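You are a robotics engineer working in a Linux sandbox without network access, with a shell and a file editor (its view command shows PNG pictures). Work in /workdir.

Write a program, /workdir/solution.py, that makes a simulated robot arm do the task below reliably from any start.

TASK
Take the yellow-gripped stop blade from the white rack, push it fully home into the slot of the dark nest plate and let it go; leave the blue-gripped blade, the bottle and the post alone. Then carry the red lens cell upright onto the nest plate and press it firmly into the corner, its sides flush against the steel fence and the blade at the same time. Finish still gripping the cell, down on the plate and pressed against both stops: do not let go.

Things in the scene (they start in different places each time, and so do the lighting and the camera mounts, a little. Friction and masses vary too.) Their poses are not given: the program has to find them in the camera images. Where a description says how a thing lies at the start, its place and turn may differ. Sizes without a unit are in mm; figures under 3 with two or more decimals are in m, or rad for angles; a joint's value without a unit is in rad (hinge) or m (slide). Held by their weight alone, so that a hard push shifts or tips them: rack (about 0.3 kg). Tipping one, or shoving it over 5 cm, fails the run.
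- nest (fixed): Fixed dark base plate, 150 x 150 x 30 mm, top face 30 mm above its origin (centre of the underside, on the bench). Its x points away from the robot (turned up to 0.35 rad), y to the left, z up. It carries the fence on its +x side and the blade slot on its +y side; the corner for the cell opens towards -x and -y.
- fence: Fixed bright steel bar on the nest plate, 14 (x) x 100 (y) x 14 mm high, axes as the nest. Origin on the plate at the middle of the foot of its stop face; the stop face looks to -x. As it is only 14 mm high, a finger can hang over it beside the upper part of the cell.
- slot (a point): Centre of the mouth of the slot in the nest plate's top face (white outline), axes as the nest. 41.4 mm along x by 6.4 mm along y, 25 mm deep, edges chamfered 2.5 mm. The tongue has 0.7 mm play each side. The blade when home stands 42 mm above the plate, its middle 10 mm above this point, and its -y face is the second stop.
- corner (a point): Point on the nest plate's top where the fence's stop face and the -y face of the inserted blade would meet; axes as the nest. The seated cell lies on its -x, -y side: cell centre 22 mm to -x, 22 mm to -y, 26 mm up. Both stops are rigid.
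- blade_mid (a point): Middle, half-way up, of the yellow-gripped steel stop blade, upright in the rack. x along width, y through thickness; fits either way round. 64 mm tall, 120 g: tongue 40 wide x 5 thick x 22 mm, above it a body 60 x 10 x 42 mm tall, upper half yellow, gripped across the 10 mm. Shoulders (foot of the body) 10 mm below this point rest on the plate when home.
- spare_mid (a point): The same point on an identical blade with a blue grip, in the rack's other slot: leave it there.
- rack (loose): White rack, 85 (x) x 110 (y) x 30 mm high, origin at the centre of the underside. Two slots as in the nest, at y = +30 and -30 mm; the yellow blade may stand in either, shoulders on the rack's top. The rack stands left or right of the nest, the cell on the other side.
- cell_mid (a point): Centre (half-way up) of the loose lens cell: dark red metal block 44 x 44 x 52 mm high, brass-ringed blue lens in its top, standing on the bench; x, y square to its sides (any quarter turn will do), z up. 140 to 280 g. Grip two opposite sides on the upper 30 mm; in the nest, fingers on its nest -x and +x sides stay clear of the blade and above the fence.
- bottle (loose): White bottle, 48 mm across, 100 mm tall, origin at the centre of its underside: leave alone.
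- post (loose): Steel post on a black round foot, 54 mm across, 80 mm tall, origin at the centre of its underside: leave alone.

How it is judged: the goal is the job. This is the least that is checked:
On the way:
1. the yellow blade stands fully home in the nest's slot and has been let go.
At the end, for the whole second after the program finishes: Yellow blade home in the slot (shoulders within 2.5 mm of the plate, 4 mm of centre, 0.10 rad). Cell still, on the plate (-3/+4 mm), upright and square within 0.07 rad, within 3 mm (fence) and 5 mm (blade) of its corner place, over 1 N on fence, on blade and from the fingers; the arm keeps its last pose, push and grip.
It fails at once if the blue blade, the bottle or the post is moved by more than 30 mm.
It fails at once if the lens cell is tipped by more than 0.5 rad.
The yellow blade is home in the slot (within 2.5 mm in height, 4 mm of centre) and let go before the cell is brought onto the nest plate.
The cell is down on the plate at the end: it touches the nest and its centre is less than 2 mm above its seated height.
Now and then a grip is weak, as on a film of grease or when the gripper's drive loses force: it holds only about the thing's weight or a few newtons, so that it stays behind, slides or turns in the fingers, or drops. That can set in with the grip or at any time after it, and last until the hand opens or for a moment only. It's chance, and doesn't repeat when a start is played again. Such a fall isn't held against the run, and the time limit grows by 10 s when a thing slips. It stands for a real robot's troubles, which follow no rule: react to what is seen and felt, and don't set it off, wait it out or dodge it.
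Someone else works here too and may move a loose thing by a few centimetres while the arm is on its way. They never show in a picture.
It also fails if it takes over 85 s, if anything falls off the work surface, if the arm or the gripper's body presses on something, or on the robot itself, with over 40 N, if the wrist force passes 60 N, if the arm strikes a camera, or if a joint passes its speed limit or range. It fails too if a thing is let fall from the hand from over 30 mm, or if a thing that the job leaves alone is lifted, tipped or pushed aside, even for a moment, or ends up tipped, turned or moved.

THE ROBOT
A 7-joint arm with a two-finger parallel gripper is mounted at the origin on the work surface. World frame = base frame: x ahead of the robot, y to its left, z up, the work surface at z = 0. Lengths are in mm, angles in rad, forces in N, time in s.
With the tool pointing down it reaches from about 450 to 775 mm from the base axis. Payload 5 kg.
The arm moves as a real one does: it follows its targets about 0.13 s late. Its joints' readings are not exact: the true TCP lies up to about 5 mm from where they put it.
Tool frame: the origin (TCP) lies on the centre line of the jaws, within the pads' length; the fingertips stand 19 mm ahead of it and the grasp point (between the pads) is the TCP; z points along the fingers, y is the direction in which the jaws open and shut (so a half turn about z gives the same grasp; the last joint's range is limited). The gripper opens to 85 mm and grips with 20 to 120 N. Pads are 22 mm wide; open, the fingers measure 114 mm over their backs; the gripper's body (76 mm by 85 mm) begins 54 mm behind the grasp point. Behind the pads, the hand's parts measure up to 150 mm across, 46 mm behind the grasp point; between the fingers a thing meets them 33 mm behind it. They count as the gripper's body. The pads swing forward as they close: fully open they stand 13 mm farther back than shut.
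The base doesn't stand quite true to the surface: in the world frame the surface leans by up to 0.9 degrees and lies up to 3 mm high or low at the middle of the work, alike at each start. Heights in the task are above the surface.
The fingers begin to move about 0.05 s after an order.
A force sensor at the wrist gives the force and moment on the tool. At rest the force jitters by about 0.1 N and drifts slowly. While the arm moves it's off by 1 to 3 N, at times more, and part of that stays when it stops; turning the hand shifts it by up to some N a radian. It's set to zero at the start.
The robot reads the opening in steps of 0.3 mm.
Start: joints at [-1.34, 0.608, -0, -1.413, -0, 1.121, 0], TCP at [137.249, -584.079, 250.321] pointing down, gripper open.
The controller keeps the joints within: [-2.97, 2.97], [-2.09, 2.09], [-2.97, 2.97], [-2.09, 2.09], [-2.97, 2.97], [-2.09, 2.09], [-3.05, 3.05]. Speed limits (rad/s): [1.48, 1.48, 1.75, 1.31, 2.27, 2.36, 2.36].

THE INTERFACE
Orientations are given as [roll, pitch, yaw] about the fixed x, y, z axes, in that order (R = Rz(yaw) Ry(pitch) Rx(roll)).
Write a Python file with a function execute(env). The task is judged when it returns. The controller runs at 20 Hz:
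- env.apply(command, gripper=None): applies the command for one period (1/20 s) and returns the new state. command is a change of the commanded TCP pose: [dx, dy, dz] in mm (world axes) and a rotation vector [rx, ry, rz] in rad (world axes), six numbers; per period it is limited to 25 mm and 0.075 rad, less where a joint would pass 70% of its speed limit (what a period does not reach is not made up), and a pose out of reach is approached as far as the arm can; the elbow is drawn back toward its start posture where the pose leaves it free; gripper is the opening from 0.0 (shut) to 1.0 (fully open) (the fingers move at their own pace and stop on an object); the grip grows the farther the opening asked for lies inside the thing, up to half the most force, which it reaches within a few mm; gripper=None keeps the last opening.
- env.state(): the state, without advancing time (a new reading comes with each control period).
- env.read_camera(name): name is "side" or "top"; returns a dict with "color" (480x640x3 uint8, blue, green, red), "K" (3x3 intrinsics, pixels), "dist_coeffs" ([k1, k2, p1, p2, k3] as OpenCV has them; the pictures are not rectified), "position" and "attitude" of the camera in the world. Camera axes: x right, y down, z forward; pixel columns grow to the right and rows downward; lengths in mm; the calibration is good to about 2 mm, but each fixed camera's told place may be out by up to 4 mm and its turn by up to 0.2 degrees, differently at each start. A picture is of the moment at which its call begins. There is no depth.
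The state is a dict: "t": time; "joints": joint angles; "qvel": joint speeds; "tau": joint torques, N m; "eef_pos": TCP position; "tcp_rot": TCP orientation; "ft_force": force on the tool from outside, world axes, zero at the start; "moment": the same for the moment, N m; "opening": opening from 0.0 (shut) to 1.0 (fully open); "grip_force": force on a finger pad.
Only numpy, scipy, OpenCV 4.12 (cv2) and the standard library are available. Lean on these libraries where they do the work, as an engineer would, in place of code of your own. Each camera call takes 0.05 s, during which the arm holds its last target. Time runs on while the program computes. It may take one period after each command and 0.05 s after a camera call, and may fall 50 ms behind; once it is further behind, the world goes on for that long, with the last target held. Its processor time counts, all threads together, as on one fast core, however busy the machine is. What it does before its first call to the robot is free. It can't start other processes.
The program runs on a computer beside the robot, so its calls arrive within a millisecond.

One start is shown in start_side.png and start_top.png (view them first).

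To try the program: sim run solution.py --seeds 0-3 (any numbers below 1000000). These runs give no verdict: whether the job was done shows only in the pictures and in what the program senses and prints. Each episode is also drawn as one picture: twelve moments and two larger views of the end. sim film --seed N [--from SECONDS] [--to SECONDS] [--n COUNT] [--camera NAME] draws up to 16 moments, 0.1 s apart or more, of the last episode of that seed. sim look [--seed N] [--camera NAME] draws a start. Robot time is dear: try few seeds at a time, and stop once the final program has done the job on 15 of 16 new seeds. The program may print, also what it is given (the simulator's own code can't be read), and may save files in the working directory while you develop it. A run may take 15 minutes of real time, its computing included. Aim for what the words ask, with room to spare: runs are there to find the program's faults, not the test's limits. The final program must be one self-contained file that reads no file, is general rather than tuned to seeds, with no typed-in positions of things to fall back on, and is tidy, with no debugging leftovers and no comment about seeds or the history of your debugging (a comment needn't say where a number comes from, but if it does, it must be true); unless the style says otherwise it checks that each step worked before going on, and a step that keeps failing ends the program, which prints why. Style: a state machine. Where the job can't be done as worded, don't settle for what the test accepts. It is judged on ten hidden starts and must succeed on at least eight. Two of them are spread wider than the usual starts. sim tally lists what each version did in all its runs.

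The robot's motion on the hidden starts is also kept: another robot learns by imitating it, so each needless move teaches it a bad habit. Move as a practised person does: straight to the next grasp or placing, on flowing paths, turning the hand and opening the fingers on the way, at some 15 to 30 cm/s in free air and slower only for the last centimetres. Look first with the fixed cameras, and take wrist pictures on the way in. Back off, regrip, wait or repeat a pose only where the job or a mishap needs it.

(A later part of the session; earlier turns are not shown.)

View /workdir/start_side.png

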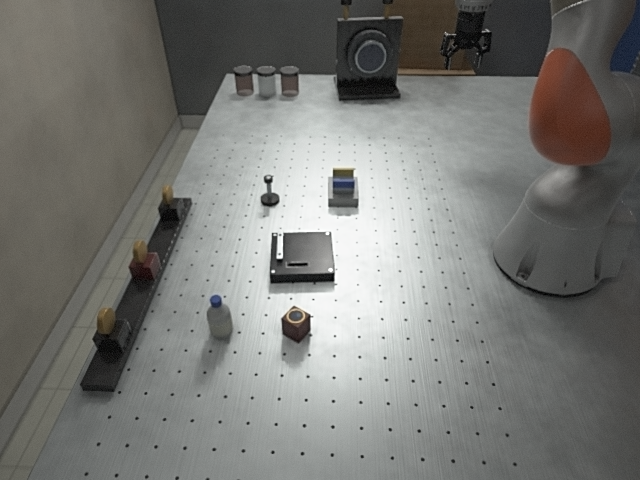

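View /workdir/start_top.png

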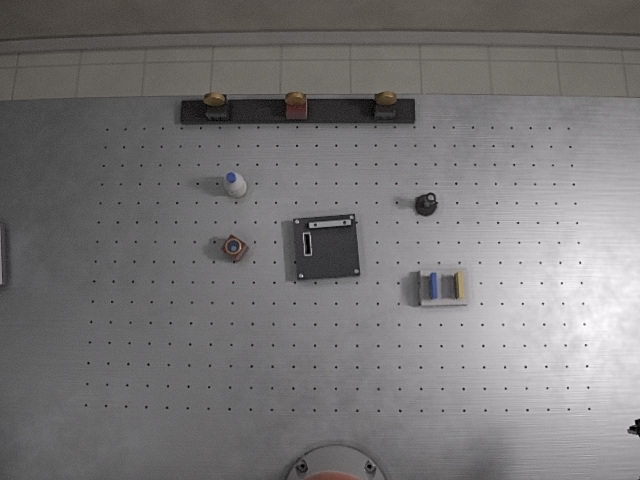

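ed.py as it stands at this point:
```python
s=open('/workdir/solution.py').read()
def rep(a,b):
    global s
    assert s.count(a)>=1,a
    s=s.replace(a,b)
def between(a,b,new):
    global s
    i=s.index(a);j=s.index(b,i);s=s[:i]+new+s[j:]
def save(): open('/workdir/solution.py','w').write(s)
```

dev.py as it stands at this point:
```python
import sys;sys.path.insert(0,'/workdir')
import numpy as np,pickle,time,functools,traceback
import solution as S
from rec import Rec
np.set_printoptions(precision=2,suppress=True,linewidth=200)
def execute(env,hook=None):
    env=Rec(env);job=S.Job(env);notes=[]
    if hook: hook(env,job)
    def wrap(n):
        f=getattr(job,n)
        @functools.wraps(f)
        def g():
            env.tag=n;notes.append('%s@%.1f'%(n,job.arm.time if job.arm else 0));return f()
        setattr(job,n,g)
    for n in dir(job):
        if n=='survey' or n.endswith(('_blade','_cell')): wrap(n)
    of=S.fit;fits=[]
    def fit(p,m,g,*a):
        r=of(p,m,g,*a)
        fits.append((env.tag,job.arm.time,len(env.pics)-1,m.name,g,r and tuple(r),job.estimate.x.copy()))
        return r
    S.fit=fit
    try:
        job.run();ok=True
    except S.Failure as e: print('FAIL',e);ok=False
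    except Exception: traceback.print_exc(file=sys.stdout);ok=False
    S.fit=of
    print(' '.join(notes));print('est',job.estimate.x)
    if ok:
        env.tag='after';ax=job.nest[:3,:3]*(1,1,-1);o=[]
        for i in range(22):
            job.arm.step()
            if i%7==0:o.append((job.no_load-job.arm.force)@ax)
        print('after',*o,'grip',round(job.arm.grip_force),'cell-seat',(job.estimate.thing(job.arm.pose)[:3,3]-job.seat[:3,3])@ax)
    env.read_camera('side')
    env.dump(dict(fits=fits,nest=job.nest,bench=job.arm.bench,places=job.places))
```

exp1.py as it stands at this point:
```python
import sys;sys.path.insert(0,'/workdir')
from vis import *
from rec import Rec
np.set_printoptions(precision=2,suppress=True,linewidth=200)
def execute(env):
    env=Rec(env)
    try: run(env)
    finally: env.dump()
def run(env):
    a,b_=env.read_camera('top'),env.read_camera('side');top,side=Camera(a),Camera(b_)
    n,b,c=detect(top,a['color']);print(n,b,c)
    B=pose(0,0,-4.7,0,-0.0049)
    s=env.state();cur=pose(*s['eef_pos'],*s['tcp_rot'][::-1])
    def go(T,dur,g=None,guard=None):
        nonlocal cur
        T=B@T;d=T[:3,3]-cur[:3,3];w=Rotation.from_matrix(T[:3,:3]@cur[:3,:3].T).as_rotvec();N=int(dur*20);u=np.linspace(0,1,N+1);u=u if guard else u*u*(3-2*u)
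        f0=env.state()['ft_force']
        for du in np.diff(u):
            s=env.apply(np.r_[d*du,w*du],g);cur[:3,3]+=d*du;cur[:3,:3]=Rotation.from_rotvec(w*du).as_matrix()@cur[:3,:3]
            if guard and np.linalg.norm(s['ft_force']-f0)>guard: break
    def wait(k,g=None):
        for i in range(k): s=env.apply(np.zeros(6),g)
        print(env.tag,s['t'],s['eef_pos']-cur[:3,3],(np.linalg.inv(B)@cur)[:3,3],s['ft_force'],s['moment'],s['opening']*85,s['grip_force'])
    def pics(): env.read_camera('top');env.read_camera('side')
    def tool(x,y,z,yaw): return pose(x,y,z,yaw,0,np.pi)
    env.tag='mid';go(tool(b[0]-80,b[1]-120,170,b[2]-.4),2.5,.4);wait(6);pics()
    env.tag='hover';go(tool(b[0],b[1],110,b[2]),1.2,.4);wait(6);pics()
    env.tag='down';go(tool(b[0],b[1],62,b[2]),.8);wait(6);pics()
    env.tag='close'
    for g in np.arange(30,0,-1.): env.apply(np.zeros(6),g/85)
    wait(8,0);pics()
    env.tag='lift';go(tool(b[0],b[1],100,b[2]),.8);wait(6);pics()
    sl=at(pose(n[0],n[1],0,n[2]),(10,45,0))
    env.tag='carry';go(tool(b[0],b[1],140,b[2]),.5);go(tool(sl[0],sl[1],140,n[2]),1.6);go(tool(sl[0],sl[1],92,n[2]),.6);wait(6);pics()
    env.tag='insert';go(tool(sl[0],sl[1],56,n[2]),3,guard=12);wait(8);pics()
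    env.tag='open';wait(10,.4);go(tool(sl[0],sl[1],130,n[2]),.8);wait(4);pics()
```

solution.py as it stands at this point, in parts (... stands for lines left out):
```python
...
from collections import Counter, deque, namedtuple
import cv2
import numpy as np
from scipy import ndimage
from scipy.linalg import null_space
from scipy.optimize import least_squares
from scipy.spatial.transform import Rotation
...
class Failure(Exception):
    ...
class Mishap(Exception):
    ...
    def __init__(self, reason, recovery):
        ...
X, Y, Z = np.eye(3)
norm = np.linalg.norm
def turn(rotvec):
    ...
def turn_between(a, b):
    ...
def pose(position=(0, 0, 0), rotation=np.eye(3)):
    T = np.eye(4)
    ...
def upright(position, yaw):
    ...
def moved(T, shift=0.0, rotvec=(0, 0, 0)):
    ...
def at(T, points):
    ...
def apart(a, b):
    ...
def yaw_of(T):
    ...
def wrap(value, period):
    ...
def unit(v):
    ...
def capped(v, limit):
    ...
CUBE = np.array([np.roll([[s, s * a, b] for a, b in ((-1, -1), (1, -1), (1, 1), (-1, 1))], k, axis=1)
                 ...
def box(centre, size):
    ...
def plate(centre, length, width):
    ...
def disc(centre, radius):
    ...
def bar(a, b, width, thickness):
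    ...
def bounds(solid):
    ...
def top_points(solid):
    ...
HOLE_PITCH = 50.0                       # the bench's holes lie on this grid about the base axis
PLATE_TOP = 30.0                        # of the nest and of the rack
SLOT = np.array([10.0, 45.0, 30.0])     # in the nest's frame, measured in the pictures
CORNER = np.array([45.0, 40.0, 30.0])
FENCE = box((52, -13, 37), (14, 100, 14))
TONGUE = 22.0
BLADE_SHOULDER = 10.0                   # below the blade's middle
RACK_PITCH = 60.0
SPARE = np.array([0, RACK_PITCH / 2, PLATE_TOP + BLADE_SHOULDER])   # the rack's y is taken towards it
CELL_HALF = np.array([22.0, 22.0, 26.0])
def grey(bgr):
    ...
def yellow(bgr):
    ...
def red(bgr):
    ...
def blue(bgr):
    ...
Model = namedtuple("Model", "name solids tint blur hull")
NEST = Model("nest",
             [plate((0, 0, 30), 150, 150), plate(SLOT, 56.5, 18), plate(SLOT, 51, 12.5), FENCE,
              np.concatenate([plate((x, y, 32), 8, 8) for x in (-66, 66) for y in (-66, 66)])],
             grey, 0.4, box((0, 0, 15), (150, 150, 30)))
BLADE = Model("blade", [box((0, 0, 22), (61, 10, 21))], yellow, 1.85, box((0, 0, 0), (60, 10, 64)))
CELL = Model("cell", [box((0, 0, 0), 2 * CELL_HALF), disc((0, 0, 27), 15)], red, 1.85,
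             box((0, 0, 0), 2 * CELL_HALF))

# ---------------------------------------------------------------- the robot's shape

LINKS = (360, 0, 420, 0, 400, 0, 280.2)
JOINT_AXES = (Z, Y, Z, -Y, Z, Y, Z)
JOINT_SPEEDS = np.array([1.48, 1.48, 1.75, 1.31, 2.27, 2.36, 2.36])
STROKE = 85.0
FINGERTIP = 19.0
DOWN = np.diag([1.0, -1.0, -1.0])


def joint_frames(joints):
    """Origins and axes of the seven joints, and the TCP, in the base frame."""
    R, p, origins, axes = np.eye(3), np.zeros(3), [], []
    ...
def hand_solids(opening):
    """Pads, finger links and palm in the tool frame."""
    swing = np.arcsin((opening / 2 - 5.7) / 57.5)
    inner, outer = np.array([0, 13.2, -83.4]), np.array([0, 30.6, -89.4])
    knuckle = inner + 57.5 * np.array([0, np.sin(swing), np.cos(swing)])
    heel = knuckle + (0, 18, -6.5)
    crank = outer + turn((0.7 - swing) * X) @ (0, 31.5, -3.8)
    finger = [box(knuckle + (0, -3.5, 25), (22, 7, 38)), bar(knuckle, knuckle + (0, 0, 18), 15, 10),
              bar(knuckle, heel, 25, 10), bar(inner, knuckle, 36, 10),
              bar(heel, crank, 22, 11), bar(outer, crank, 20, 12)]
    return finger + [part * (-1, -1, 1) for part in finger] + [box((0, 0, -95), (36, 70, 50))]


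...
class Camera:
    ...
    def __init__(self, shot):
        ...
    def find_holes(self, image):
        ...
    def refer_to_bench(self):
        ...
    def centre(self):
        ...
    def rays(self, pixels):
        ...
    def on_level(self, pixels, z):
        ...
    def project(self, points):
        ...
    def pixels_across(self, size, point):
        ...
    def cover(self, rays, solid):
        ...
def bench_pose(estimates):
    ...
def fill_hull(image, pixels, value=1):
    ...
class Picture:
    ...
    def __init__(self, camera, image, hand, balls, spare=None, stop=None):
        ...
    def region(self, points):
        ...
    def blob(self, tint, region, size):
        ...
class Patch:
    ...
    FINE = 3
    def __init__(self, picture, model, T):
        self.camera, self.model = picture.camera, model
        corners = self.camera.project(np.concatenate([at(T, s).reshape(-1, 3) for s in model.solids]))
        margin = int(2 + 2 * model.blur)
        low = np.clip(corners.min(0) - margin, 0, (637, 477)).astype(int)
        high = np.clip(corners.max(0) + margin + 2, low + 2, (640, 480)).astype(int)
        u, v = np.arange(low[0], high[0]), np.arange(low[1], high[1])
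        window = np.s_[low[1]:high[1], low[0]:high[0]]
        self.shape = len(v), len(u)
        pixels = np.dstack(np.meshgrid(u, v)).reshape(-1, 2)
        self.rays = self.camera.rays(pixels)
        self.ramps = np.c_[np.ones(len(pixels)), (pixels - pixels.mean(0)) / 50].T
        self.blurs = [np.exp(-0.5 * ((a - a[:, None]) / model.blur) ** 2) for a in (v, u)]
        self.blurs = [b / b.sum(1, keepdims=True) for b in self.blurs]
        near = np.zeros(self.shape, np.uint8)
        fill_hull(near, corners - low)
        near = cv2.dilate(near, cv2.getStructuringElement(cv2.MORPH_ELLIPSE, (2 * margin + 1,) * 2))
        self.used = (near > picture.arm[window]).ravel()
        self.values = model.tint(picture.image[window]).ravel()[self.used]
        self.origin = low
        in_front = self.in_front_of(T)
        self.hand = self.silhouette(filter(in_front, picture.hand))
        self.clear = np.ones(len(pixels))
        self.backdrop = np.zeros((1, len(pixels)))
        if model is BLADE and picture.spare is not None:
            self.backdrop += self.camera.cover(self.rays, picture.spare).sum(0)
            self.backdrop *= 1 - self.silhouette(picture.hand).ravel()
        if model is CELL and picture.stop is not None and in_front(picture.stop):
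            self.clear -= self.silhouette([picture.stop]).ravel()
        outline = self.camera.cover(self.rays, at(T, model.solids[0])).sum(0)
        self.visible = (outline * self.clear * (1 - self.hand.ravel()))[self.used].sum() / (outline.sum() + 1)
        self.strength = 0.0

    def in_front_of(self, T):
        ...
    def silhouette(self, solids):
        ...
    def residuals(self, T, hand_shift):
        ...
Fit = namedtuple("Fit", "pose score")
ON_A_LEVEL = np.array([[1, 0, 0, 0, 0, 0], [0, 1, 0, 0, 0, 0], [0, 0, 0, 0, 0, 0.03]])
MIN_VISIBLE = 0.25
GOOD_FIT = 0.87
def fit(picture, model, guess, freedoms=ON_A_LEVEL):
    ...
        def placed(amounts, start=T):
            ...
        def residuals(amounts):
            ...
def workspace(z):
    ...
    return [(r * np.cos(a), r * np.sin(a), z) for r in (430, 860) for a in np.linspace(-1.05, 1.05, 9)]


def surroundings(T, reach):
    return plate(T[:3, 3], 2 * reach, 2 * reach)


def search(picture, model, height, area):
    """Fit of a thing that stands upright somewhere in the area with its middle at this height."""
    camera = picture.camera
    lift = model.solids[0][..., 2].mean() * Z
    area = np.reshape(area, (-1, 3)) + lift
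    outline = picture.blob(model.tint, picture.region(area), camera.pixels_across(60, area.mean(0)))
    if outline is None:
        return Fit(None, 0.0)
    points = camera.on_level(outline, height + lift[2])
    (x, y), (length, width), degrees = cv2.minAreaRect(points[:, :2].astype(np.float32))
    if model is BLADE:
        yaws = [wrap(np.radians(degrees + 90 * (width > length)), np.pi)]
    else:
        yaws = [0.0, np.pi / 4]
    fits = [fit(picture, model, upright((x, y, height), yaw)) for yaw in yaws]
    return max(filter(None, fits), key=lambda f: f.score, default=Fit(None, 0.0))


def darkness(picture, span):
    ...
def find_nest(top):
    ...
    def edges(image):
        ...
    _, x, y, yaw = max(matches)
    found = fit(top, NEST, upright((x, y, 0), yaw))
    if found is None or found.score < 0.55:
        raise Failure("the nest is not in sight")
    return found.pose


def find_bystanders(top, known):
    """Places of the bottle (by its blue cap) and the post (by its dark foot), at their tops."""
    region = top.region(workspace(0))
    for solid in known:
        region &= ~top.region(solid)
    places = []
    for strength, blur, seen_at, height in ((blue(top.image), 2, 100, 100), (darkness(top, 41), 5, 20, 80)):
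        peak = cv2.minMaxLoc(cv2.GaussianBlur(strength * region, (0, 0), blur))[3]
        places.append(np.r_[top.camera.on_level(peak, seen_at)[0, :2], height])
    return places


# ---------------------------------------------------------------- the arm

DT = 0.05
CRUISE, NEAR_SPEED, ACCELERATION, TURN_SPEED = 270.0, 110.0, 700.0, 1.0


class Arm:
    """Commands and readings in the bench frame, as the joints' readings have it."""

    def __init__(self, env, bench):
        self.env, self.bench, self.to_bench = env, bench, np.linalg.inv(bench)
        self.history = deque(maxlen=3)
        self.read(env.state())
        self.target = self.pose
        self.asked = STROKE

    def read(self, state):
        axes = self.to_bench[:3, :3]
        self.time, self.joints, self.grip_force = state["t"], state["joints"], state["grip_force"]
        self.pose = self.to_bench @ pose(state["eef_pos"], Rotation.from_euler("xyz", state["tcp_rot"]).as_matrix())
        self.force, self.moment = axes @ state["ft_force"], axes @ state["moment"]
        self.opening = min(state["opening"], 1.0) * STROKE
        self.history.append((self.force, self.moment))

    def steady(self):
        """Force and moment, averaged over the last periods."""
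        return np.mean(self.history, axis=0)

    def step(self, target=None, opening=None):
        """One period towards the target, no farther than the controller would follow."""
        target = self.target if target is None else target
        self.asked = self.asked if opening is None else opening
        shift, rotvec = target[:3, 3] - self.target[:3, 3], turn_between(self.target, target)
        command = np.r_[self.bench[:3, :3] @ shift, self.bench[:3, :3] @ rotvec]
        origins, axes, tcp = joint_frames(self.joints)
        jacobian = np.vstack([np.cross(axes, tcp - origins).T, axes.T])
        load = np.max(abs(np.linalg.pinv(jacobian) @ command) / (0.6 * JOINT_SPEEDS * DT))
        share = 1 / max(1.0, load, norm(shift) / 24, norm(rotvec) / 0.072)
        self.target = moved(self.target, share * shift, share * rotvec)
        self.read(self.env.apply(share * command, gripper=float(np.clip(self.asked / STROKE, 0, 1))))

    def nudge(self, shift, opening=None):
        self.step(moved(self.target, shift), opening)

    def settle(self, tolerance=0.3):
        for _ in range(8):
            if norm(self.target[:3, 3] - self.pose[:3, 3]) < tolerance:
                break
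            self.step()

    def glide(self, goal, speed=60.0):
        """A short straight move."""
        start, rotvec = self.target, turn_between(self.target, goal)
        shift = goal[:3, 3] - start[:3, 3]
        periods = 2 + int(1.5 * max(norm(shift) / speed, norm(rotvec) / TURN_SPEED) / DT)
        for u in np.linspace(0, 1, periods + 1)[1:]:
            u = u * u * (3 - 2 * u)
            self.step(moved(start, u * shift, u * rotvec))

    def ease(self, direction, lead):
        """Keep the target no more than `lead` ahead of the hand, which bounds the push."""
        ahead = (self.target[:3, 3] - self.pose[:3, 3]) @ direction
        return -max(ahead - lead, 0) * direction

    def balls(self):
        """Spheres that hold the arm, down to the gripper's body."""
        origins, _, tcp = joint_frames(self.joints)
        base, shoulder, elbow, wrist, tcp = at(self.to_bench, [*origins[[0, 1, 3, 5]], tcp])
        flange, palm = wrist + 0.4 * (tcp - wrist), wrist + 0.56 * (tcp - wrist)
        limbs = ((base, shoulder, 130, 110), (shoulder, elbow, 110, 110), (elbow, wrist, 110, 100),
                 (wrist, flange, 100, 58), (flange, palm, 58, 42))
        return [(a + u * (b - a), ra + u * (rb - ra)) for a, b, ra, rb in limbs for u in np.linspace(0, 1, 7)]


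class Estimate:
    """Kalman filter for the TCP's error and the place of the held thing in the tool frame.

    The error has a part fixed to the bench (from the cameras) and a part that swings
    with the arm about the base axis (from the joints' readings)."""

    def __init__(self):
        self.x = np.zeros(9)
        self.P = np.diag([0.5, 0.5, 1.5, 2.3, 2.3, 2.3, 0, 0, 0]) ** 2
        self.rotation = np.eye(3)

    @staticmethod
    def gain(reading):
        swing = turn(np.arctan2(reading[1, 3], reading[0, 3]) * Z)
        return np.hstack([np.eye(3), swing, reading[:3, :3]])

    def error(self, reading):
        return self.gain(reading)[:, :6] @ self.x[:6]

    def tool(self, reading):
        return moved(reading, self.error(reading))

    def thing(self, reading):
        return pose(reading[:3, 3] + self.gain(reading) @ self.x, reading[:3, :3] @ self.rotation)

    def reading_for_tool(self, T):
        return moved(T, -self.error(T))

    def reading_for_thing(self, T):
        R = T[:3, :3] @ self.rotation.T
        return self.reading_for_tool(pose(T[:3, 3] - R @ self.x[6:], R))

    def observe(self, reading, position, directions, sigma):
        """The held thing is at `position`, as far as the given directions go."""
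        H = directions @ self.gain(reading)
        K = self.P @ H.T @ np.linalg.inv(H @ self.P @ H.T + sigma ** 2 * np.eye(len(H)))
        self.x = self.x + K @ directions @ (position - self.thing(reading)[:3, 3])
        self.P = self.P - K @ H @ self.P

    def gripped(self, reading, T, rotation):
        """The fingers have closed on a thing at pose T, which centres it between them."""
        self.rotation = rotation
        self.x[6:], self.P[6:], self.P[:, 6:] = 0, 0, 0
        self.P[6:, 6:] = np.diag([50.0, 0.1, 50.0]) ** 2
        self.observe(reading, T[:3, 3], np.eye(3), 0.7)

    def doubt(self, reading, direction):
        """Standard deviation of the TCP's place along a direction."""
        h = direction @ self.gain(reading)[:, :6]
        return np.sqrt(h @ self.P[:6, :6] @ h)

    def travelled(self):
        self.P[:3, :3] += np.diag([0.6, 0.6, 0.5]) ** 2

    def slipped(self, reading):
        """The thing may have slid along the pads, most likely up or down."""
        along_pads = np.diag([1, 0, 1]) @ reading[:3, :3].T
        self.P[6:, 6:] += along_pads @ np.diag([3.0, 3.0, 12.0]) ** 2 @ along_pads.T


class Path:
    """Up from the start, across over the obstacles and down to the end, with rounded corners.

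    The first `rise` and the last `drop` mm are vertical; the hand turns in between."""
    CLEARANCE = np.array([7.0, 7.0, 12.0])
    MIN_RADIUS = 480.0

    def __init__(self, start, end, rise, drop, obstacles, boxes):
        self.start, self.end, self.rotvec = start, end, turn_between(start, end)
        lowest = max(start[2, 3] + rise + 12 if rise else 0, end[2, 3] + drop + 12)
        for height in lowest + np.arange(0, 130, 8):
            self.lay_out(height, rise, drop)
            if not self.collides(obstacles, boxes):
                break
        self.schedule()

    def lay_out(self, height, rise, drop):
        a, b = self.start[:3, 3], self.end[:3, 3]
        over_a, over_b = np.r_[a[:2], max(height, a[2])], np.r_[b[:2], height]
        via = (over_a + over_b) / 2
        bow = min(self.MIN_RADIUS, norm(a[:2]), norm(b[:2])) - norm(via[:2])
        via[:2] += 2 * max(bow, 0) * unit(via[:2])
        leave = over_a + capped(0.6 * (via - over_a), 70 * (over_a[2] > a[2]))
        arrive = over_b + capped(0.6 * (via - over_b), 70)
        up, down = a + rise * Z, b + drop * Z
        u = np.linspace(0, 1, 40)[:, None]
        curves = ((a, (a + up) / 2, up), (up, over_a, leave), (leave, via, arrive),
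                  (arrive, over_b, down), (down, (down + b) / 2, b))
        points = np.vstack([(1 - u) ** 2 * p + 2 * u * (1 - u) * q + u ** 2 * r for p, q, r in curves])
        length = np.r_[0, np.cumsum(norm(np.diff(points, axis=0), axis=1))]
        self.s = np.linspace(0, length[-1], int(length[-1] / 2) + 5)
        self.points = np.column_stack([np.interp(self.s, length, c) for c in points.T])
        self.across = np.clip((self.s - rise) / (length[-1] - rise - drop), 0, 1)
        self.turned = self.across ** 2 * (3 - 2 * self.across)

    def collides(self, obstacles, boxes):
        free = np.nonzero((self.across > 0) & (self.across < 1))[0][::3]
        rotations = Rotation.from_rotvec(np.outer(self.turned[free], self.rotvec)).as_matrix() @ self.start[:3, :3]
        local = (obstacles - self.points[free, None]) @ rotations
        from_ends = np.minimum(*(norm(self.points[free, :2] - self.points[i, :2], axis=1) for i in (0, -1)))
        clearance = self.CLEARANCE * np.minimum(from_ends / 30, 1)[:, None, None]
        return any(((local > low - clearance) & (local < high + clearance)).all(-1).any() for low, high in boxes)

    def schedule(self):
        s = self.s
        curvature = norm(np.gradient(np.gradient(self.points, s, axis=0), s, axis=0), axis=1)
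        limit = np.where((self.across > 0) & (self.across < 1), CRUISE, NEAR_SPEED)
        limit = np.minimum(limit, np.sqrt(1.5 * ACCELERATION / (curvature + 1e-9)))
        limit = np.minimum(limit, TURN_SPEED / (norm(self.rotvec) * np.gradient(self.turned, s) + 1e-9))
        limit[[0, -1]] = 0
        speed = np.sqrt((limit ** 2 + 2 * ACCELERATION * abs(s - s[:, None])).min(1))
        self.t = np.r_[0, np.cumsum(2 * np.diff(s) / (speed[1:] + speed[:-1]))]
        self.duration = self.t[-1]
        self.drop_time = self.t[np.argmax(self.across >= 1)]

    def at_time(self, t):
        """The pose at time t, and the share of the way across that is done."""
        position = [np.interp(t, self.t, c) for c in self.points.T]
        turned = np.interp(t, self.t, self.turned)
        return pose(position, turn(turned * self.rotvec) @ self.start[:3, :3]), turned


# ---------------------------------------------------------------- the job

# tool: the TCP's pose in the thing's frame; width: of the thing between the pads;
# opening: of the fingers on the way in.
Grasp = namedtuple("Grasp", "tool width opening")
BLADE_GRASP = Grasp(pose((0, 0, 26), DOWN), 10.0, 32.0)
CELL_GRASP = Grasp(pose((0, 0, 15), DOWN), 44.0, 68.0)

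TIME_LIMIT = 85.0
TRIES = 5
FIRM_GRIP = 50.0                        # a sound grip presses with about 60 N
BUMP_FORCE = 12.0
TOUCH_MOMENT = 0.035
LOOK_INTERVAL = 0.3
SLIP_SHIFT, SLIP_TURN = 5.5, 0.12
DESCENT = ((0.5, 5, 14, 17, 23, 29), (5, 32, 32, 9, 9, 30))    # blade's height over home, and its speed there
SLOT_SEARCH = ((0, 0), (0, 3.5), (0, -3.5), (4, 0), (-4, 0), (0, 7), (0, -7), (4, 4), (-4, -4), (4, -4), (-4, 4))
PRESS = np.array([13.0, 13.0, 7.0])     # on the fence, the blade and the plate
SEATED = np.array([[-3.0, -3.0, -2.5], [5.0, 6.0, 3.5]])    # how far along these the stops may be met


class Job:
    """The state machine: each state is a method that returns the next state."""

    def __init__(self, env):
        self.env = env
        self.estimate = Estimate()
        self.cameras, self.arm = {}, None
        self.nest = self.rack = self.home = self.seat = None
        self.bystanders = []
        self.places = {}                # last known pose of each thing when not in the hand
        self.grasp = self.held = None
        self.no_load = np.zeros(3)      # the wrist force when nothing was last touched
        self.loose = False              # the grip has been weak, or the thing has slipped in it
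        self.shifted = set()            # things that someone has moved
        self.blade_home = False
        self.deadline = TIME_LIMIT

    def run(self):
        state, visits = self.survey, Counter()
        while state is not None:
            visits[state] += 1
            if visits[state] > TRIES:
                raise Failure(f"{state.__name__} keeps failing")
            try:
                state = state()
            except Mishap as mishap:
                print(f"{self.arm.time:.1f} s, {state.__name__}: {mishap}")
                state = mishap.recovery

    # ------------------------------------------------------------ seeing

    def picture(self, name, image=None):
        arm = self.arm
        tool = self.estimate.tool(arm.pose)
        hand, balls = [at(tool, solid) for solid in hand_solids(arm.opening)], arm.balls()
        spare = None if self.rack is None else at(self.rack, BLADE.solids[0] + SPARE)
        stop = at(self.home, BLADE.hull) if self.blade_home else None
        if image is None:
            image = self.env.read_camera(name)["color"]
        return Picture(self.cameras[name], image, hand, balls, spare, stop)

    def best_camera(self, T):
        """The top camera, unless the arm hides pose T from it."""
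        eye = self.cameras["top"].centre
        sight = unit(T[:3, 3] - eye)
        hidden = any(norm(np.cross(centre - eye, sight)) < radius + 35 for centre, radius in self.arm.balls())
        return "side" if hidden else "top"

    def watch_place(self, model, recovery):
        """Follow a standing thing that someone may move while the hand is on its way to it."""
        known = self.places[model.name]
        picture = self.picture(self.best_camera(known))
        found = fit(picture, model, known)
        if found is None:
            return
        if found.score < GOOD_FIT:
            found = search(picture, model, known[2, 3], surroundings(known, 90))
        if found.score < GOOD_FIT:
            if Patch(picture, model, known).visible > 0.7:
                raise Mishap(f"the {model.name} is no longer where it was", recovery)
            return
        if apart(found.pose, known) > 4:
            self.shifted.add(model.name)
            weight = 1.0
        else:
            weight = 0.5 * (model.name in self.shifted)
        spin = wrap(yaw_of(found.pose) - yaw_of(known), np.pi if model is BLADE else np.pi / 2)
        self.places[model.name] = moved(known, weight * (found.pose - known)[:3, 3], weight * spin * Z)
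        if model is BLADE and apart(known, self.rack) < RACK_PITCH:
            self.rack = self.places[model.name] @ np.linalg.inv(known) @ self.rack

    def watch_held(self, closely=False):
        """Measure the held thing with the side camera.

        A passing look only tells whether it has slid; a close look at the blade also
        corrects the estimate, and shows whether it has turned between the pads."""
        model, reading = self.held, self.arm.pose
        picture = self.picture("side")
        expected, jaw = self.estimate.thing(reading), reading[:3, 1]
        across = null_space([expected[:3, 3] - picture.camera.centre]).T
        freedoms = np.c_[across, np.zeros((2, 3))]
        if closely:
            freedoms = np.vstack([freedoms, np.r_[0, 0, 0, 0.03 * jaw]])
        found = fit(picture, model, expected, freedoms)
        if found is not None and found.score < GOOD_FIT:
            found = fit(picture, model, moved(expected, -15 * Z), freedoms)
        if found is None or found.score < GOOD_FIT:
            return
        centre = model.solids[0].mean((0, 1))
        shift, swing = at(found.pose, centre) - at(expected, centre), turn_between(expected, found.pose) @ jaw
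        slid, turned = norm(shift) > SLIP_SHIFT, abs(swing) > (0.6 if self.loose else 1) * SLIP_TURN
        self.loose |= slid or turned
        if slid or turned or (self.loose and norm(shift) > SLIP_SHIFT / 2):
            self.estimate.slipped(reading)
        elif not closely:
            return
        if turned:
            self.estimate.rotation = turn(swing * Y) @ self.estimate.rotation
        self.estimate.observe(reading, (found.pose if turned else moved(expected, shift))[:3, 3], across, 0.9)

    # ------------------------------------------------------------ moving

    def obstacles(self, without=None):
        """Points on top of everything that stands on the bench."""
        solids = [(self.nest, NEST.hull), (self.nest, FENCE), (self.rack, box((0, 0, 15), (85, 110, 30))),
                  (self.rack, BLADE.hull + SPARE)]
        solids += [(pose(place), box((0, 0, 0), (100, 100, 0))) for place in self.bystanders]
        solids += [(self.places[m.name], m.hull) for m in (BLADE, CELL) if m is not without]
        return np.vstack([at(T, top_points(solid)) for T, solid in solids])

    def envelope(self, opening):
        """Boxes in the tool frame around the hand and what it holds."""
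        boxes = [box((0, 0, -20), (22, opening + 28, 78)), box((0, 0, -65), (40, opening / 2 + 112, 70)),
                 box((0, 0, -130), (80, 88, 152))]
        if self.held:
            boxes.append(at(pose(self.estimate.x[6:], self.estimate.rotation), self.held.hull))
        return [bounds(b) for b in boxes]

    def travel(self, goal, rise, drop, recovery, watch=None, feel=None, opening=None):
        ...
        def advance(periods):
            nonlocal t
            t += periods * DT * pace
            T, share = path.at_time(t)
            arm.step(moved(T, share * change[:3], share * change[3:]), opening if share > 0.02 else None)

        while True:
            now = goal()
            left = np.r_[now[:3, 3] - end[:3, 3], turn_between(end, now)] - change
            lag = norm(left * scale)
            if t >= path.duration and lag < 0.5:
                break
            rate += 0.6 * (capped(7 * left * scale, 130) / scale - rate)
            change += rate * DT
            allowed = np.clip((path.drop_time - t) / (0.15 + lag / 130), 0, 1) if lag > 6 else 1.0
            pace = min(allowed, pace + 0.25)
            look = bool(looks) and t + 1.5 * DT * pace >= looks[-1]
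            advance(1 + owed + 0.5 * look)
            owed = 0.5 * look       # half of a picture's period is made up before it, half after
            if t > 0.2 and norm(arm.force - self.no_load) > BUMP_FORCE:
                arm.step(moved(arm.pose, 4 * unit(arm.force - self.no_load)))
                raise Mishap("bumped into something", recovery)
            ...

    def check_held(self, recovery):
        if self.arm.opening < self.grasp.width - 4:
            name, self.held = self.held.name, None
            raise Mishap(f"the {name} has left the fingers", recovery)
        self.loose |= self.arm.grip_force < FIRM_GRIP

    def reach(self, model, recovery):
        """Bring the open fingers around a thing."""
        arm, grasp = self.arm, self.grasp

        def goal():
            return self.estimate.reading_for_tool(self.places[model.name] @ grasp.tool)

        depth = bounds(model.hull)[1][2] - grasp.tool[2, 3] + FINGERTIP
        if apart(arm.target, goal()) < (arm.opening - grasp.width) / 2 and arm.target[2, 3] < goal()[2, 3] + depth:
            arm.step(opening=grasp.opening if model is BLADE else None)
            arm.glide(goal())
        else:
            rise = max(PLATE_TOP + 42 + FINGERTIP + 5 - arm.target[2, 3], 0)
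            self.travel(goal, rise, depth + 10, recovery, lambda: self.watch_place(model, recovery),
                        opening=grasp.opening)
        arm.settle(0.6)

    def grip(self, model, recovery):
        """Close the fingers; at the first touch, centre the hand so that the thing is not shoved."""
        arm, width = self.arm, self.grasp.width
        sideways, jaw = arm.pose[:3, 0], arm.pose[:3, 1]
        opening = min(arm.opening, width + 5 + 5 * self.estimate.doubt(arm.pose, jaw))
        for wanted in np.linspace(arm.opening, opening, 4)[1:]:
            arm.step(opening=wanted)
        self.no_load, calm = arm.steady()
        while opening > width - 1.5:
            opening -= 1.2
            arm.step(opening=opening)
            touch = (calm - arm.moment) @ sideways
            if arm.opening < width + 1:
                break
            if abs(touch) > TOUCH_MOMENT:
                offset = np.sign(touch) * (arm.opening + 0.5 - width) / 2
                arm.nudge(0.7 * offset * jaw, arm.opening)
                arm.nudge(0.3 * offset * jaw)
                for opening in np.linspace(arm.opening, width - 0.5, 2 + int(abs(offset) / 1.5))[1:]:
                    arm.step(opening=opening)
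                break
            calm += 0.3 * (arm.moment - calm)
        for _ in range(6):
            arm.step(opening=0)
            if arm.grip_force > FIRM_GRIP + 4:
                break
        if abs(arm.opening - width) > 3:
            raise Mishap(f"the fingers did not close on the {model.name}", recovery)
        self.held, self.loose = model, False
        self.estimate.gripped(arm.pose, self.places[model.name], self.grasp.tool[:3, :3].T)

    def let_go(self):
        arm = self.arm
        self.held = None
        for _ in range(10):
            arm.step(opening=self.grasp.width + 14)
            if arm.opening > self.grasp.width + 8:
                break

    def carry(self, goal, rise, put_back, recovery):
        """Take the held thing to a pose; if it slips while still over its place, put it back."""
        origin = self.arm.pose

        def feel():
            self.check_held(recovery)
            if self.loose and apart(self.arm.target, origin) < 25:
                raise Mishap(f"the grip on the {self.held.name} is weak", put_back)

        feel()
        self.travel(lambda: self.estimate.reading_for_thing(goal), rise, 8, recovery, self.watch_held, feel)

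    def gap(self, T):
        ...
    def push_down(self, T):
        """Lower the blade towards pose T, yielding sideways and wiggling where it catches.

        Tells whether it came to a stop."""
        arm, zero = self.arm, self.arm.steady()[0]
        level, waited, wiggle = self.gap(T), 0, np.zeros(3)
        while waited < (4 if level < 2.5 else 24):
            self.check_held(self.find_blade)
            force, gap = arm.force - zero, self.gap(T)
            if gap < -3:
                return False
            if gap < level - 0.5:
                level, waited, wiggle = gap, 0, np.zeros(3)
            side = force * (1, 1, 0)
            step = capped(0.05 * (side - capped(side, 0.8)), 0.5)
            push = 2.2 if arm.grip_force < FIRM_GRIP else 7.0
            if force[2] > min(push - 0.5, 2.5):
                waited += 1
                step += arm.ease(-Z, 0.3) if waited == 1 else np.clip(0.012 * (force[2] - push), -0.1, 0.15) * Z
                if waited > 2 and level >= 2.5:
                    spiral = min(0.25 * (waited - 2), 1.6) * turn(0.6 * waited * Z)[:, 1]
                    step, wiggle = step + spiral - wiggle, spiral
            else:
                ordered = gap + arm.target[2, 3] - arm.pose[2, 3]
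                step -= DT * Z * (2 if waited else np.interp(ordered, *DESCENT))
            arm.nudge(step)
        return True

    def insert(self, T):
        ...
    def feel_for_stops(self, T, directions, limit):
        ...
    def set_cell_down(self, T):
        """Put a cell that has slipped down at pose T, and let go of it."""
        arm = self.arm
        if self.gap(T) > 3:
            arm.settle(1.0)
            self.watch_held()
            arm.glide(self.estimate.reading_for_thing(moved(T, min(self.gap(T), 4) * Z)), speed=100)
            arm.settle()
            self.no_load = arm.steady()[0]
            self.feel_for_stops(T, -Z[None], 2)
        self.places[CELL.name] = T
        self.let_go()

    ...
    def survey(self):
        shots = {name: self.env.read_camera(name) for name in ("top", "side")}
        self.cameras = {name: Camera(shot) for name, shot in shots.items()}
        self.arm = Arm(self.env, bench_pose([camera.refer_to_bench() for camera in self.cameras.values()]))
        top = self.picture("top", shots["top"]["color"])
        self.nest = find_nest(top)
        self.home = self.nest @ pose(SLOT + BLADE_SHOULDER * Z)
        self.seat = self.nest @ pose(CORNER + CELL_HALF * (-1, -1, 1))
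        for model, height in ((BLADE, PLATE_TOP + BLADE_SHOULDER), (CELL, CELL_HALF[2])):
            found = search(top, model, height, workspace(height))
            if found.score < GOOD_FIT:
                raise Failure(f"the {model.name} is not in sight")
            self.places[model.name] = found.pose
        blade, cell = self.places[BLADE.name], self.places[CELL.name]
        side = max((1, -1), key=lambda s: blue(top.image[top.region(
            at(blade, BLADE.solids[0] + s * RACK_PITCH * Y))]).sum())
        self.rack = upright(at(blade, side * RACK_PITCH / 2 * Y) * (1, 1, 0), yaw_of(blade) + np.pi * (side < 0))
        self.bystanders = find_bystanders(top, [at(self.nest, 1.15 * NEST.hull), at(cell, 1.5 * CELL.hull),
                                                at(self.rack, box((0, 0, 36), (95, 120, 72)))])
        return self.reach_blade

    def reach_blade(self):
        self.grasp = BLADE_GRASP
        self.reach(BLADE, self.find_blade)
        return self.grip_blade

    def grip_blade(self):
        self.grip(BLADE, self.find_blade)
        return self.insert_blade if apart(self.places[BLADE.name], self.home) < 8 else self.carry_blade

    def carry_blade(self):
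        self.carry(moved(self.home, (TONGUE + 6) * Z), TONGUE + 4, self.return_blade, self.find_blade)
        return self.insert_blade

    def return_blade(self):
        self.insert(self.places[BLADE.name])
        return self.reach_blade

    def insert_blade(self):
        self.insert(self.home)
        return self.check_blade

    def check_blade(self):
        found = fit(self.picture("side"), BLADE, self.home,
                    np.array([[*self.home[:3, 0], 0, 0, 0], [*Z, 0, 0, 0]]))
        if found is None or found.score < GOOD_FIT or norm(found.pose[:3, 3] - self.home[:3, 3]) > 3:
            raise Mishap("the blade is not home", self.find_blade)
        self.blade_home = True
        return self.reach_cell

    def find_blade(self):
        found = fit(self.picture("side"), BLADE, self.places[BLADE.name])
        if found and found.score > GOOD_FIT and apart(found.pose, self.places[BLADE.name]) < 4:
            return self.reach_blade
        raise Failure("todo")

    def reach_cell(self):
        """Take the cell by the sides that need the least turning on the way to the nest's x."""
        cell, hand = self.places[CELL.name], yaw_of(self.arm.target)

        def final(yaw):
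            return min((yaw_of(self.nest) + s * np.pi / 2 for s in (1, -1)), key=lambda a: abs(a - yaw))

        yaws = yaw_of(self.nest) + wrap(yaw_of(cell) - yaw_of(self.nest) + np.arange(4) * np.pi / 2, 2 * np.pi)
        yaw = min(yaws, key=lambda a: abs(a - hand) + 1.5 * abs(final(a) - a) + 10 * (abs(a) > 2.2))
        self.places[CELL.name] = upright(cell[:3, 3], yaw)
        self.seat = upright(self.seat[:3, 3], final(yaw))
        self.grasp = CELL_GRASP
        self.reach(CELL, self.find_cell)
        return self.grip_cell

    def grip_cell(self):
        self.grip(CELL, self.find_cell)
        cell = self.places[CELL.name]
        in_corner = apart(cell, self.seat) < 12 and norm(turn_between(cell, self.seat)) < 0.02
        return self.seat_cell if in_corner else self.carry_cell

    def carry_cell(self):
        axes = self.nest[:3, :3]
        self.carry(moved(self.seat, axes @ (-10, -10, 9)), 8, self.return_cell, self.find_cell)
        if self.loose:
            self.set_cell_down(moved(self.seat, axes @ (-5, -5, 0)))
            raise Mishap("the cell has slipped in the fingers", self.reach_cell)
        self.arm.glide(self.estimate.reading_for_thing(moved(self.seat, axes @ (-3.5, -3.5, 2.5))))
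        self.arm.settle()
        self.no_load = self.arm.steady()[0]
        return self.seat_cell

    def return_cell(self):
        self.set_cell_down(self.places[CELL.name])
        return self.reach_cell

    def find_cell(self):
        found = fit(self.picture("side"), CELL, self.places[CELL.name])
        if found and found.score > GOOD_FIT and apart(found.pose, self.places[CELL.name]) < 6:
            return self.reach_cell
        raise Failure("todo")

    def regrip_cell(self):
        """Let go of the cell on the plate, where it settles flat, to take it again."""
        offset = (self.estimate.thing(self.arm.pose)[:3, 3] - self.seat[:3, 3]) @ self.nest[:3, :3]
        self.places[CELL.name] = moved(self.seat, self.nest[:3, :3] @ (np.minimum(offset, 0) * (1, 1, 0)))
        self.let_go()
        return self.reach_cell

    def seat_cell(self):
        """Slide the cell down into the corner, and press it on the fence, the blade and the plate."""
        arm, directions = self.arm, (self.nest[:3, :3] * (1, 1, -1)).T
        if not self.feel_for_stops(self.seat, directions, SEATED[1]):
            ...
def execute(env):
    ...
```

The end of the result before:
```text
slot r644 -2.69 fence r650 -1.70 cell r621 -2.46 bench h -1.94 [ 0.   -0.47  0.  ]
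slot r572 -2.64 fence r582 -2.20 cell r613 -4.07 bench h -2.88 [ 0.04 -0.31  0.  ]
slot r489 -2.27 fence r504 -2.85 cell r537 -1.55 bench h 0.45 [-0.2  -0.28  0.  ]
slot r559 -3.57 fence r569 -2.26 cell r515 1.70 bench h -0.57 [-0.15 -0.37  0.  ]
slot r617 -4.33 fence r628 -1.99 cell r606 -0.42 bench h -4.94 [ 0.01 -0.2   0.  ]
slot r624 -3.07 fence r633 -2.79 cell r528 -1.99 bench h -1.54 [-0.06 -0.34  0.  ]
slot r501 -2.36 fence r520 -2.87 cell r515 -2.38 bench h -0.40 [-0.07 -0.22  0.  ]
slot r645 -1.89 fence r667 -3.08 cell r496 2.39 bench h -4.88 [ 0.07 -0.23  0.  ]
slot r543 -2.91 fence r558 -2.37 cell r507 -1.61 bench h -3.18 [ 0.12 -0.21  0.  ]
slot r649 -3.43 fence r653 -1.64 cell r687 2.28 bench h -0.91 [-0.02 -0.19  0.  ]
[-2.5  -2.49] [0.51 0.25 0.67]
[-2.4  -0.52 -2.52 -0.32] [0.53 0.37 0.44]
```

```bash
cd /workdir; python3 - <<'E'
from ed import *
rep('''        self.x = np.zeros(9)
        self.P = np.diag([0.5, 0.5, 1.5, 2.3, 2.3, 2.3, 0, 0, 0]) ** 2''','''        self.x = np.r_[np.zeros(3), READING_ERROR, np.zeros(3)]
        self.P = np.diag([0.5, 0.5, 1.5, 1.6, 1.6, 2.0, 0, 0, 0]) ** 2''')
rep("STROKE = 85.0\n","READING_ERROR = (-2.5, -2.5, 0.0)       # of the TCP, outward and sideways, measured by touch\nSTROKE = 85.0\n")
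rep("knuckle + (0, -3.5, 25)","knuckle + (0, -3.5, 26)")
rep("up, down = a + rise * Z, b + drop * Z","up, down = a + max(rise, over_a[2] - a[2] - 45) * Z, b + max(drop, height - b[2] - 35) * Z")
rep('''        clearance = self.CLEARANCE * np.minimum(from_ends / 30, 1)[:, None, None]
''','''        clearance = np.outer(np.minimum(from_ends / 25, 1), 12 * Z)[:, None] + (7, 7, 0)
''')
rep("    CLEARANCE = np.array([7.0, 7.0, 12.0])\n","")
rep("(2 if waited else","(5 if waited else")
# two-camera search
rep("def find_bystanders(",'''def ground(points, boxes):
    """Height of what lies under each point; boxes are (pose, solid) pairs."""
    heights = np.zeros(len(points))
    for T, solid in boxes:
        (low, high), local = bounds(solid), at(np.linalg.inv(T), points)
        over = ((local > low) & (local < high))[:, :2].all(1)
        heights = np.maximum(heights, over * (T[2, 3] + high[2]))
    return heights


def find_grip(top, side, boxes):
    """Pose of the blade's yellow grip, however it lies, leaving open its roll about x."""
    outline = top.blob(yellow, top.region(workspace(PLATE_TOP)), top.camera.pixels_across(60, 550 * X))
    if outline is None:
        raise Failure("the blade is not in sight")
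    pixel, _, _ = cv2.minAreaRect(outline)
    sight = top.camera.rays(pixel)[0]
    line = top.camera.on_level([pixel], 0) + np.outer(np.arange(4, 90, 2), sight / sight[2])
    u, v = side.camera.project(line).T.round().astype(int)
    tint = cv2.GaussianBlur(yellow(side.image), (0, 0), 1.5)[v, u] * (1 - side.arm[v, u])
    seen = tint.max() > 6
    centre = line[tint.argmax()] if seen else np.r_[line[0, :2], ground(line[:1], boxes) + 5]
    grip = BLADE._replace(solids=[box((0, 0, 0), (61, 16, 16))])
    T = upright(centre, long_axis(top.camera.on_level(outline, centre[2])))
    for _ in range(2):
        found = fit(top, grip, T)
        if found is None or found.score < 0.7:
            raise Failure("the blade's pose is unclear")
        T = found.pose
        found = seen and fit(side, grip, T, np.array([[*sight, 0, 0, 0], [0, 0, 0, *(0.03 * T[:3, 1])]]))
        if found and found.score > GOOD_FIT:
            T = found.pose
    return T


def lay_blade(grip, top, before, boxes):
    """Pose of a fallen blade: it rests on the side of its grip where the bench looks different."""
    steel = np.vstack([top_points(plate((0, 0, 0), 56, 19)) + (0, 21.5, 0),
                       top_points(plate((0, 0, 0), 36, 18)) + (0, 43, 0)])[:, [0, 2, 1]] * (1, 1, -1) + 22 * Z
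    thickness = np.where(steel[:, 2] > -BLADE_SHOULDER, 4.0, 1.5)
    change = np.log((grey(top.image) + 10) / (grey(before.image) + 10))
    change = abs(change - cv2.blur(change, (61, 61)))
    options = []
    for sense in (1, -1):
        for roll in np.arange(2.6, 0.3, -0.02):
            T = grip @ pose(rotation=turn(sense * roll * X)) @ pose(-22 * Z)
            points = at(T, steel)
            if (points[:, 2] - thickness < ground(points, boxes)).any():
                break
            resting = T
        else:
            continue
        u, v = top.camera.project(at(resting, steel)).T.round().astype(int)
        options.append((change[v, u].mean(), sense, resting))
    if not options:
        raise Failure("it is unclear how the blade lies")
    return max(options)[2]


def find_bystanders(''')
between("    points = camera.on_level(outline, height + lift[2])","    return max(filter(None, fits)",'''    points = camera.on_level(outline, height + lift[2])
    (x, y), _ = cv2.minEnclosingCircle(points[:, :2].astype(np.float32))
    yaws = [long_axis(points)] if model is BLADE else [0.0, np.pi / 4]
    fits = [fit(picture, model, upright((x, y, height), yaw)) for yaw in yaws]
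''')
rep("def search(",'''def long_axis(points):
    """Direction of the long side of the rectangle around the points, seen from above."""
    _, (length, width), degrees = cv2.minAreaRect(points[:, :2].astype(np.float32))
    return wrap(np.radians(degrees + 90 * (width > length)), np.pi)


def search(''')
rep("if model is BLADE and picture.spare","if model.tint is yellow and picture.spare")
between("    def obstacles(","    def envelope",'''    def furniture(self):
        """The nest and the rack with its blue blade, as (pose, box) pairs."""
        return [(self.nest, NEST.hull), (self.nest, FENCE),
                (self.rack, box((0, 0, 15), (85, 110, 30))), (self.rack, BLADE.hull + SPARE)]

    def obstacles(self, without=None):
        """Points on top of everything on the bench, with room for the bottle and post to be moved."""
        solids = self.furniture() + [(pose(place), plate((0, 0, 0), 100, 100)) for place in self.bystanders]
        solids += [(self.places[m.name], m.hull) for m in (BLADE, CELL) if m is not without]
        return np.vstack([at(T, top_points(solid)) for T, solid in solids])

''')
rep('''            name, self.held = self.held.name, None
''','''            name, self.held = self.held.name, None
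            self.places[name] = self.estimate.thing(self.arm.pose)
''')
between("    def reach(self","    def grip(self",'''    def rise_to_clear(self):
        """How far the fingertips must go up to be over the blades."""
        return max(PLATE_TOP + 42 + FINGERTIP + 5 - self.arm.target[2, 3], 0)

    def reach(self, model, recovery):
        """Bring the open fingers around a standing thing."""
        arm, grasp = self.arm, self.grasp

        def goal():
            return self.estimate.reading_for_tool(self.places[model.name] @ grasp.tool)

        depth = bounds(model.hull)[1][2] - grasp.tool[2, 3] + FINGERTIP
        if apart(arm.target, goal()) < 8 and arm.target[2, 3] < goal()[2, 3] + depth and arm.opening > grasp.width + 8:
            arm.glide(goal())
        else:
            self.travel(goal, self.rise_to_clear(), depth + 10, recovery,
                        watch=lambda: self.watch_place(model, recovery), opening=grasp.opening)
        arm.settle(0.6)

    def step_aside(self, model):
        """Swing the arm to the right until both cameras see where a thing was; returns their pictures."""
        arm, place = self.arm, self.places[model.name]
        arm.step(opening=max(arm.asked, self.grasp.opening))
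        bearing = np.arctan2(place[1, 3], place[0, 3]) - 0.55
        hand = turn((yaw_of(arm.target) - 0.55) * Z) @ DOWN
        aside = pose(turn(bearing * Z) @ (max(norm(place[:2, 3]), 500), 0, 170), hand)
        if self.best_camera(place) != "top" or arm.joints[0] > bearing + 0.1:
            self.travel(lambda: aside, self.rise_to_clear(), 0, None)
        arm.settle(5.0)
        return self.picture("top"), self.picture("side")

''')
rep('''                raise Mishap("bumped into something", recovery)''','''                self.loose = True
                if recovery is None:
                    raise Failure("the hand is blocked")
                raise Mishap("bumped into something", recovery)''')
between("    def carry(self","    def gap",'''    def carry(self, goal, rise, retry, put_back, recovery):
        """Take the held thing to a pose; if the grip fails while still over its place, put it back."""
        name = self.held.name

        def feel():
            self.check_held(recovery)
            if self.loose and put_back and apart(self.estimate.thing(self.arm.target), self.places[name]) < 25:
                raise Mishap(f"the grip on the {name} is weak", put_back)

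        feel()
        self.travel(lambda: self.estimate.reading_for_thing(goal), rise, 8, retry, self.watch_held, feel)

''')
between("    def reach_blade","    def reach_cell",'''    def reach_blade(self):
        self.grasp = BLADE_GRASP
        self.reach(BLADE, self.find_blade)
        return self.grip_blade

    def grip_blade(self):
        self.grip(BLADE, self.find_blade)
        blade = self.places[BLADE.name]
        seated = apart(blade, self.home) < 2 and blade[2, 2] > 0.998
        return self.insert_blade if seated and self.grasp is BLADE_GRASP else self.carry_blade

    def carry_blade(self):
        blade = self.places[BLADE.name]
        self.home = min((self.home, moved(self.home, 0, np.pi * Z)), key=lambda T: norm(turn_between(blade, T)))
        in_rack = apart(blade, self.rack @ pose(SPARE * (1, -1, 1))) < 3 and blade[2, 2] > 0.998
        self.carry(moved(self.home, (TONGUE + 6) * Z), TONGUE + 4, self.carry_blade,
                   self.return_blade if in_rack else None, self.find_blade)
        return self.insert_blade

    def return_blade(self):
        self.insert(self.places[BLADE.name])
        return self.reach_blade if self.stands_at(self.places[BLADE.name]) else self.find_blade

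    def insert_blade(self):
        self.insert(self.home)
        if not self.stands_at(self.home):
            raise Mishap("the blade is not home", self.find_blade)
        self.blade_home = True
        return self.reach_cell

    def find_blade(self):
        """See where the blade has got to: home, standing in a slot, or fallen."""
        top, side = self.step_aside(BLADE)
        boxes = self.furniture()
        grip = find_grip(top, side, boxes)
        middle = grip @ pose(-22 * Z)
        if middle[2, 3] < PLATE_TOP + BLADE_SHOULDER - 6:
            self.places[BLADE.name] = lay_blade(grip, top, self.first_look, boxes)
            return self.reach_fallen_blade
        self.places[BLADE.name] = middle
        if apart(middle, self.home) < 3 and middle[2, 3] < self.home[2, 3] + 3 and middle[2, 2] > 0.995:
            self.places[BLADE.name], self.blade_home = self.home, True
            return self.reach_cell
        if apart(middle, self.rack) < RACK_PITCH and middle[2, 2] > 0.995:
            self.places[BLADE.name] = upright(np.r_[middle[:2, 3], self.home[2, 3]], yaw_of(middle))
            self.rack = upright(self.places[BLADE.name][:3, 3], yaw_of(self.rack)) @ pose(SPARE * (1, 1, -1))
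        return self.reach_blade

    def reach_fallen_blade(self):
        """Take a fallen blade by its ends, the hand leaning by half of what the blade must turn."""
        arm, blade = self.arm, self.places[BLADE.name]
        face = np.sign(blade[2, 1]) * Y
        lean = np.arccos(blade[2, 2]) / 2
        approach = -np.cos(lean) * Z - np.sin(lean) * face
        point = 27 * Z + (13 * np.sin(lean) + 11 * np.cos(lean) - 2) * face
        tools = [pose(point, np.c_[np.cross(jaw, approach), jaw, approach]) for jaw in (X, -X)]
        tool = min(tools, key=lambda T: abs(wrap(yaw_of(blade @ T) - arm.joints[0] / 2 - 0.3, 2 * np.pi)))
        self.grasp = Grasp(tool, 60.0, 78.0)
        self.travel(lambda: self.estimate.reading_for_tool(moved(blade @ tool, 6 * Z)), 0, 30, self.find_blade,
                    opening=self.grasp.opening)
        arm.settle()
        zero = arm.steady()[0]
        for _ in range(36):
            arm.nudge(-8 * DT * Z)
            if arm.force[2] - zero[2] > 3:
                pads = at(self.estimate.tool(arm.pose), hand_solids(arm.opening)[0].reshape(-1, 3))
                lowest = pads[pads[:, 2].argmin()]
                self.estimate.correct((ground(lowest[None], self.furniture())[0] - lowest[2]) * Z)
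                arm.glide(moved(arm.pose, 4.5 * Z))
                break
            if self.estimate.tool(arm.pose)[2, 3] < (blade @ tool)[2, 3] - 6:
                break
        arm.settle()
        return self.grip_blade

''')
rep('''    def travelled(self):''','''    def correct(self, shift):
        """The TCP turns out to be this far from where it was thought."""
        self.x[:3] += capped(shift, 5)

    def travelled(self):''')
rep("    # ------------------------------------------------------------ moving",'''    def stands_at(self, T):
        """Whether the blade that was just let go is seen right down in its slot at pose T."""
        found = fit(self.picture("side"), BLADE, T, np.array([[*T[:3, 0], 0, 0, 0], [*Z, 0, 0, 0]]))
        if found is None or found.score < GOOD_FIT:
            return False
        return apart(found.pose, T) < 4.5 and -5 < found.pose[2, 3] - T[2, 3] < 3.5

    # ------------------------------------------------------------ moving''')
rep('''        top = self.picture("top", shots["top"]["color"])''','''        top = self.first_look = self.picture("top", shots["top"]["color"])''')
rep("self.cameras, self.arm = {}, None","self.cameras, self.arm, self.first_look = {}, None, None")
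rep("8, self.return_cell, self.find_cell)","8, self.carry_cell,\n                   self.return_cell if apart(self.places[CELL.name], self.seat) > 40 else None, self.find_cell)")
between("    def find_cell","    def regrip_cell",'''    def find_cell(self):
        """See where the cell has got to; it stands on the bench, the nest or the rack."""
        top, _ = self.step_aside(CELL)
        found = search(top, CELL, CELL_HALF[2], workspace(CELL_HALF[2]))
        if found.pose is not None and ground(found.pose[None, :3, 3], self.furniture())[0] > 0:
            found = search(top, CELL, PLATE_TOP + CELL_HALF[2], surroundings(found.pose, 70))
        if found.score < GOOD_FIT:
            raise Failure("the cell is not seen standing")
        self.places[CELL.name] = found.pose
        return self.reach_cell

''')
rep("min(self.gap(T), 4) * Z","min(self.gap(T), 9) * Z")
save()
E
cat > mk.py <<'E'
import sys
# name, state, delay, kind, duration
name,spec=sys.argv[1],sys.argv[2]
open(name,'w').write('''import sys;sys.path.insert(0,'/workdir')
import dev
SPEC=%s
def hook(env,job):
    ap=env.apply;st={'i':0,'t0':None}
    def apply(c,gripper=None):
        if st['i']<len(SPEC):
            tag,delay,mm,dur=SPEC[st['i']]
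            if st['t0'] is None and env.tag==tag: st['t0']=job.arm.time
            if st['t0'] is not None and job.arm.time>=st['t0']+delay:
                if job.arm.time>st['t0']+delay+dur or gripper*85>mm: st['i']+=1;st['t0']=None
                else: gripper=mm/85
        return ap(c,gripper)
    env.apply=apply
def execute(env): dev.execute(env,hook)
'''%spec)
E
python3 mk.py inj1.py "[('carry_blade',0.95,14,0.25)]"; sim run inj1.py --seeds 12,3,6
```

```text
seed 12: ran (33.74 s, 0.14 s of it while the program computed)
  peaks (forces smoothed over 0.04 s; joint_speed as a share of its limit): {'wrist_N': 40.93, 'joint_speed': 0.7}
  printed:
    5.3 s, carry_blade: the blade has left the fingers
    18.9 s, insert_blade: the blade is not home
    30.0 s, grip_blade: the fingers did not close on the blade
    FAIL the blade is not in sight
    survey@0.0 reach_blade@0.1 grip_blade@2.9 carry_blade@3.7 find_blade@5.3 reach_fallen_blade@7.1 grip_blade@11.1 carry_blade@11.9 insert_blade@14.7 find_blade@18.9 reach_fallen_blade@21.2 grip_blade@29.0 find_blade@30.0
    est [  0.7   -0.02  -4.4   -1.14  -1.97   0.79 -10.96  -0.01  34.95]
    REC /workdir/data/r_1799222811438003789.pkl
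seed 3: ran (26.82 s, 0.12 s of it while the program computed)
  peaks (forces smoothed over 0.04 s; joint_speed as a share of its limit): {'wrist_N': 5.62, 'joint_speed': 0.7}
  printed:
    5.3 s, carry_blade: the blade has left the fingers
    12.8 s, grip_blade: the fingers did not close on the blade
    22.5 s, grip_blade: the fingers did not close on the blade
    FAIL the blade's pose is unclear
    survey@0.0 reach_blade@0.1 grip_blade@2.9 carry_blade@3.8 find_blade@5.3 reach_fallen_blade@7.1 grip_blade@11.7 find_blade@12.8 reach_fallen_blade@15.2 grip_blade@21.4 find_blade@22.5
    est [-0.01  0.02 -0.03 -2.47 -2.42 -0.04 -0.16 -0.   63.4 ]
    REC /workdir/data/r_1799222802049885149.pkl
seed 6: ran (50.46 s, 0.16 s of it while the program computed)
  peaks (forces smoothed over 0.04 s; joint_speed as a share of its limit): {'wrist_N': 12.55, 'joint_speed': 0.67}
  printed:
    7.4 s, carry_blade: the blade has left the fingers
    20.1 s: the tongue has not found the slot
    22.9 s: the tongue has not found the slot
    25.7 s: the tongue has not found the slot
    28.6 s: the tongue has not found the slot
    31.4 s: the tongue has not found the slot
    34.3 s: the tongue has not found the slot
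    37.3 s: the tongue has not found the slot
    40.3 s: the tongue has not found the slot
    43.2 s: the tongue has not found the slot
    46.1 s: the tongue has not found the slot
    49.1 s: the tongue has not found the slot
    FAIL the blade does not go into the slot
    survey@0.0 reach_blade@0.1 grip_blade@5.0 carry_blade@5.9 find_blade@7.4 reach_fallen_blade@9.0 grip_blade@14.3 carry_blade@15.2 insert_blade@17.5
    est [ 0.28  0.09  0.87 -2.15 -2.68  0.81  0.2   0.   45.77]
    REC /workdir/data/r_1799222823517252219.pkl
seed 3 drawn, picture: /workdir/pics/film_33_3.png
seed 6 drawn, picture: /workdir/pics/film_33_6.png
seed 12 drawn, picture: /workdir/pics/film_33_12.png
3 run
```

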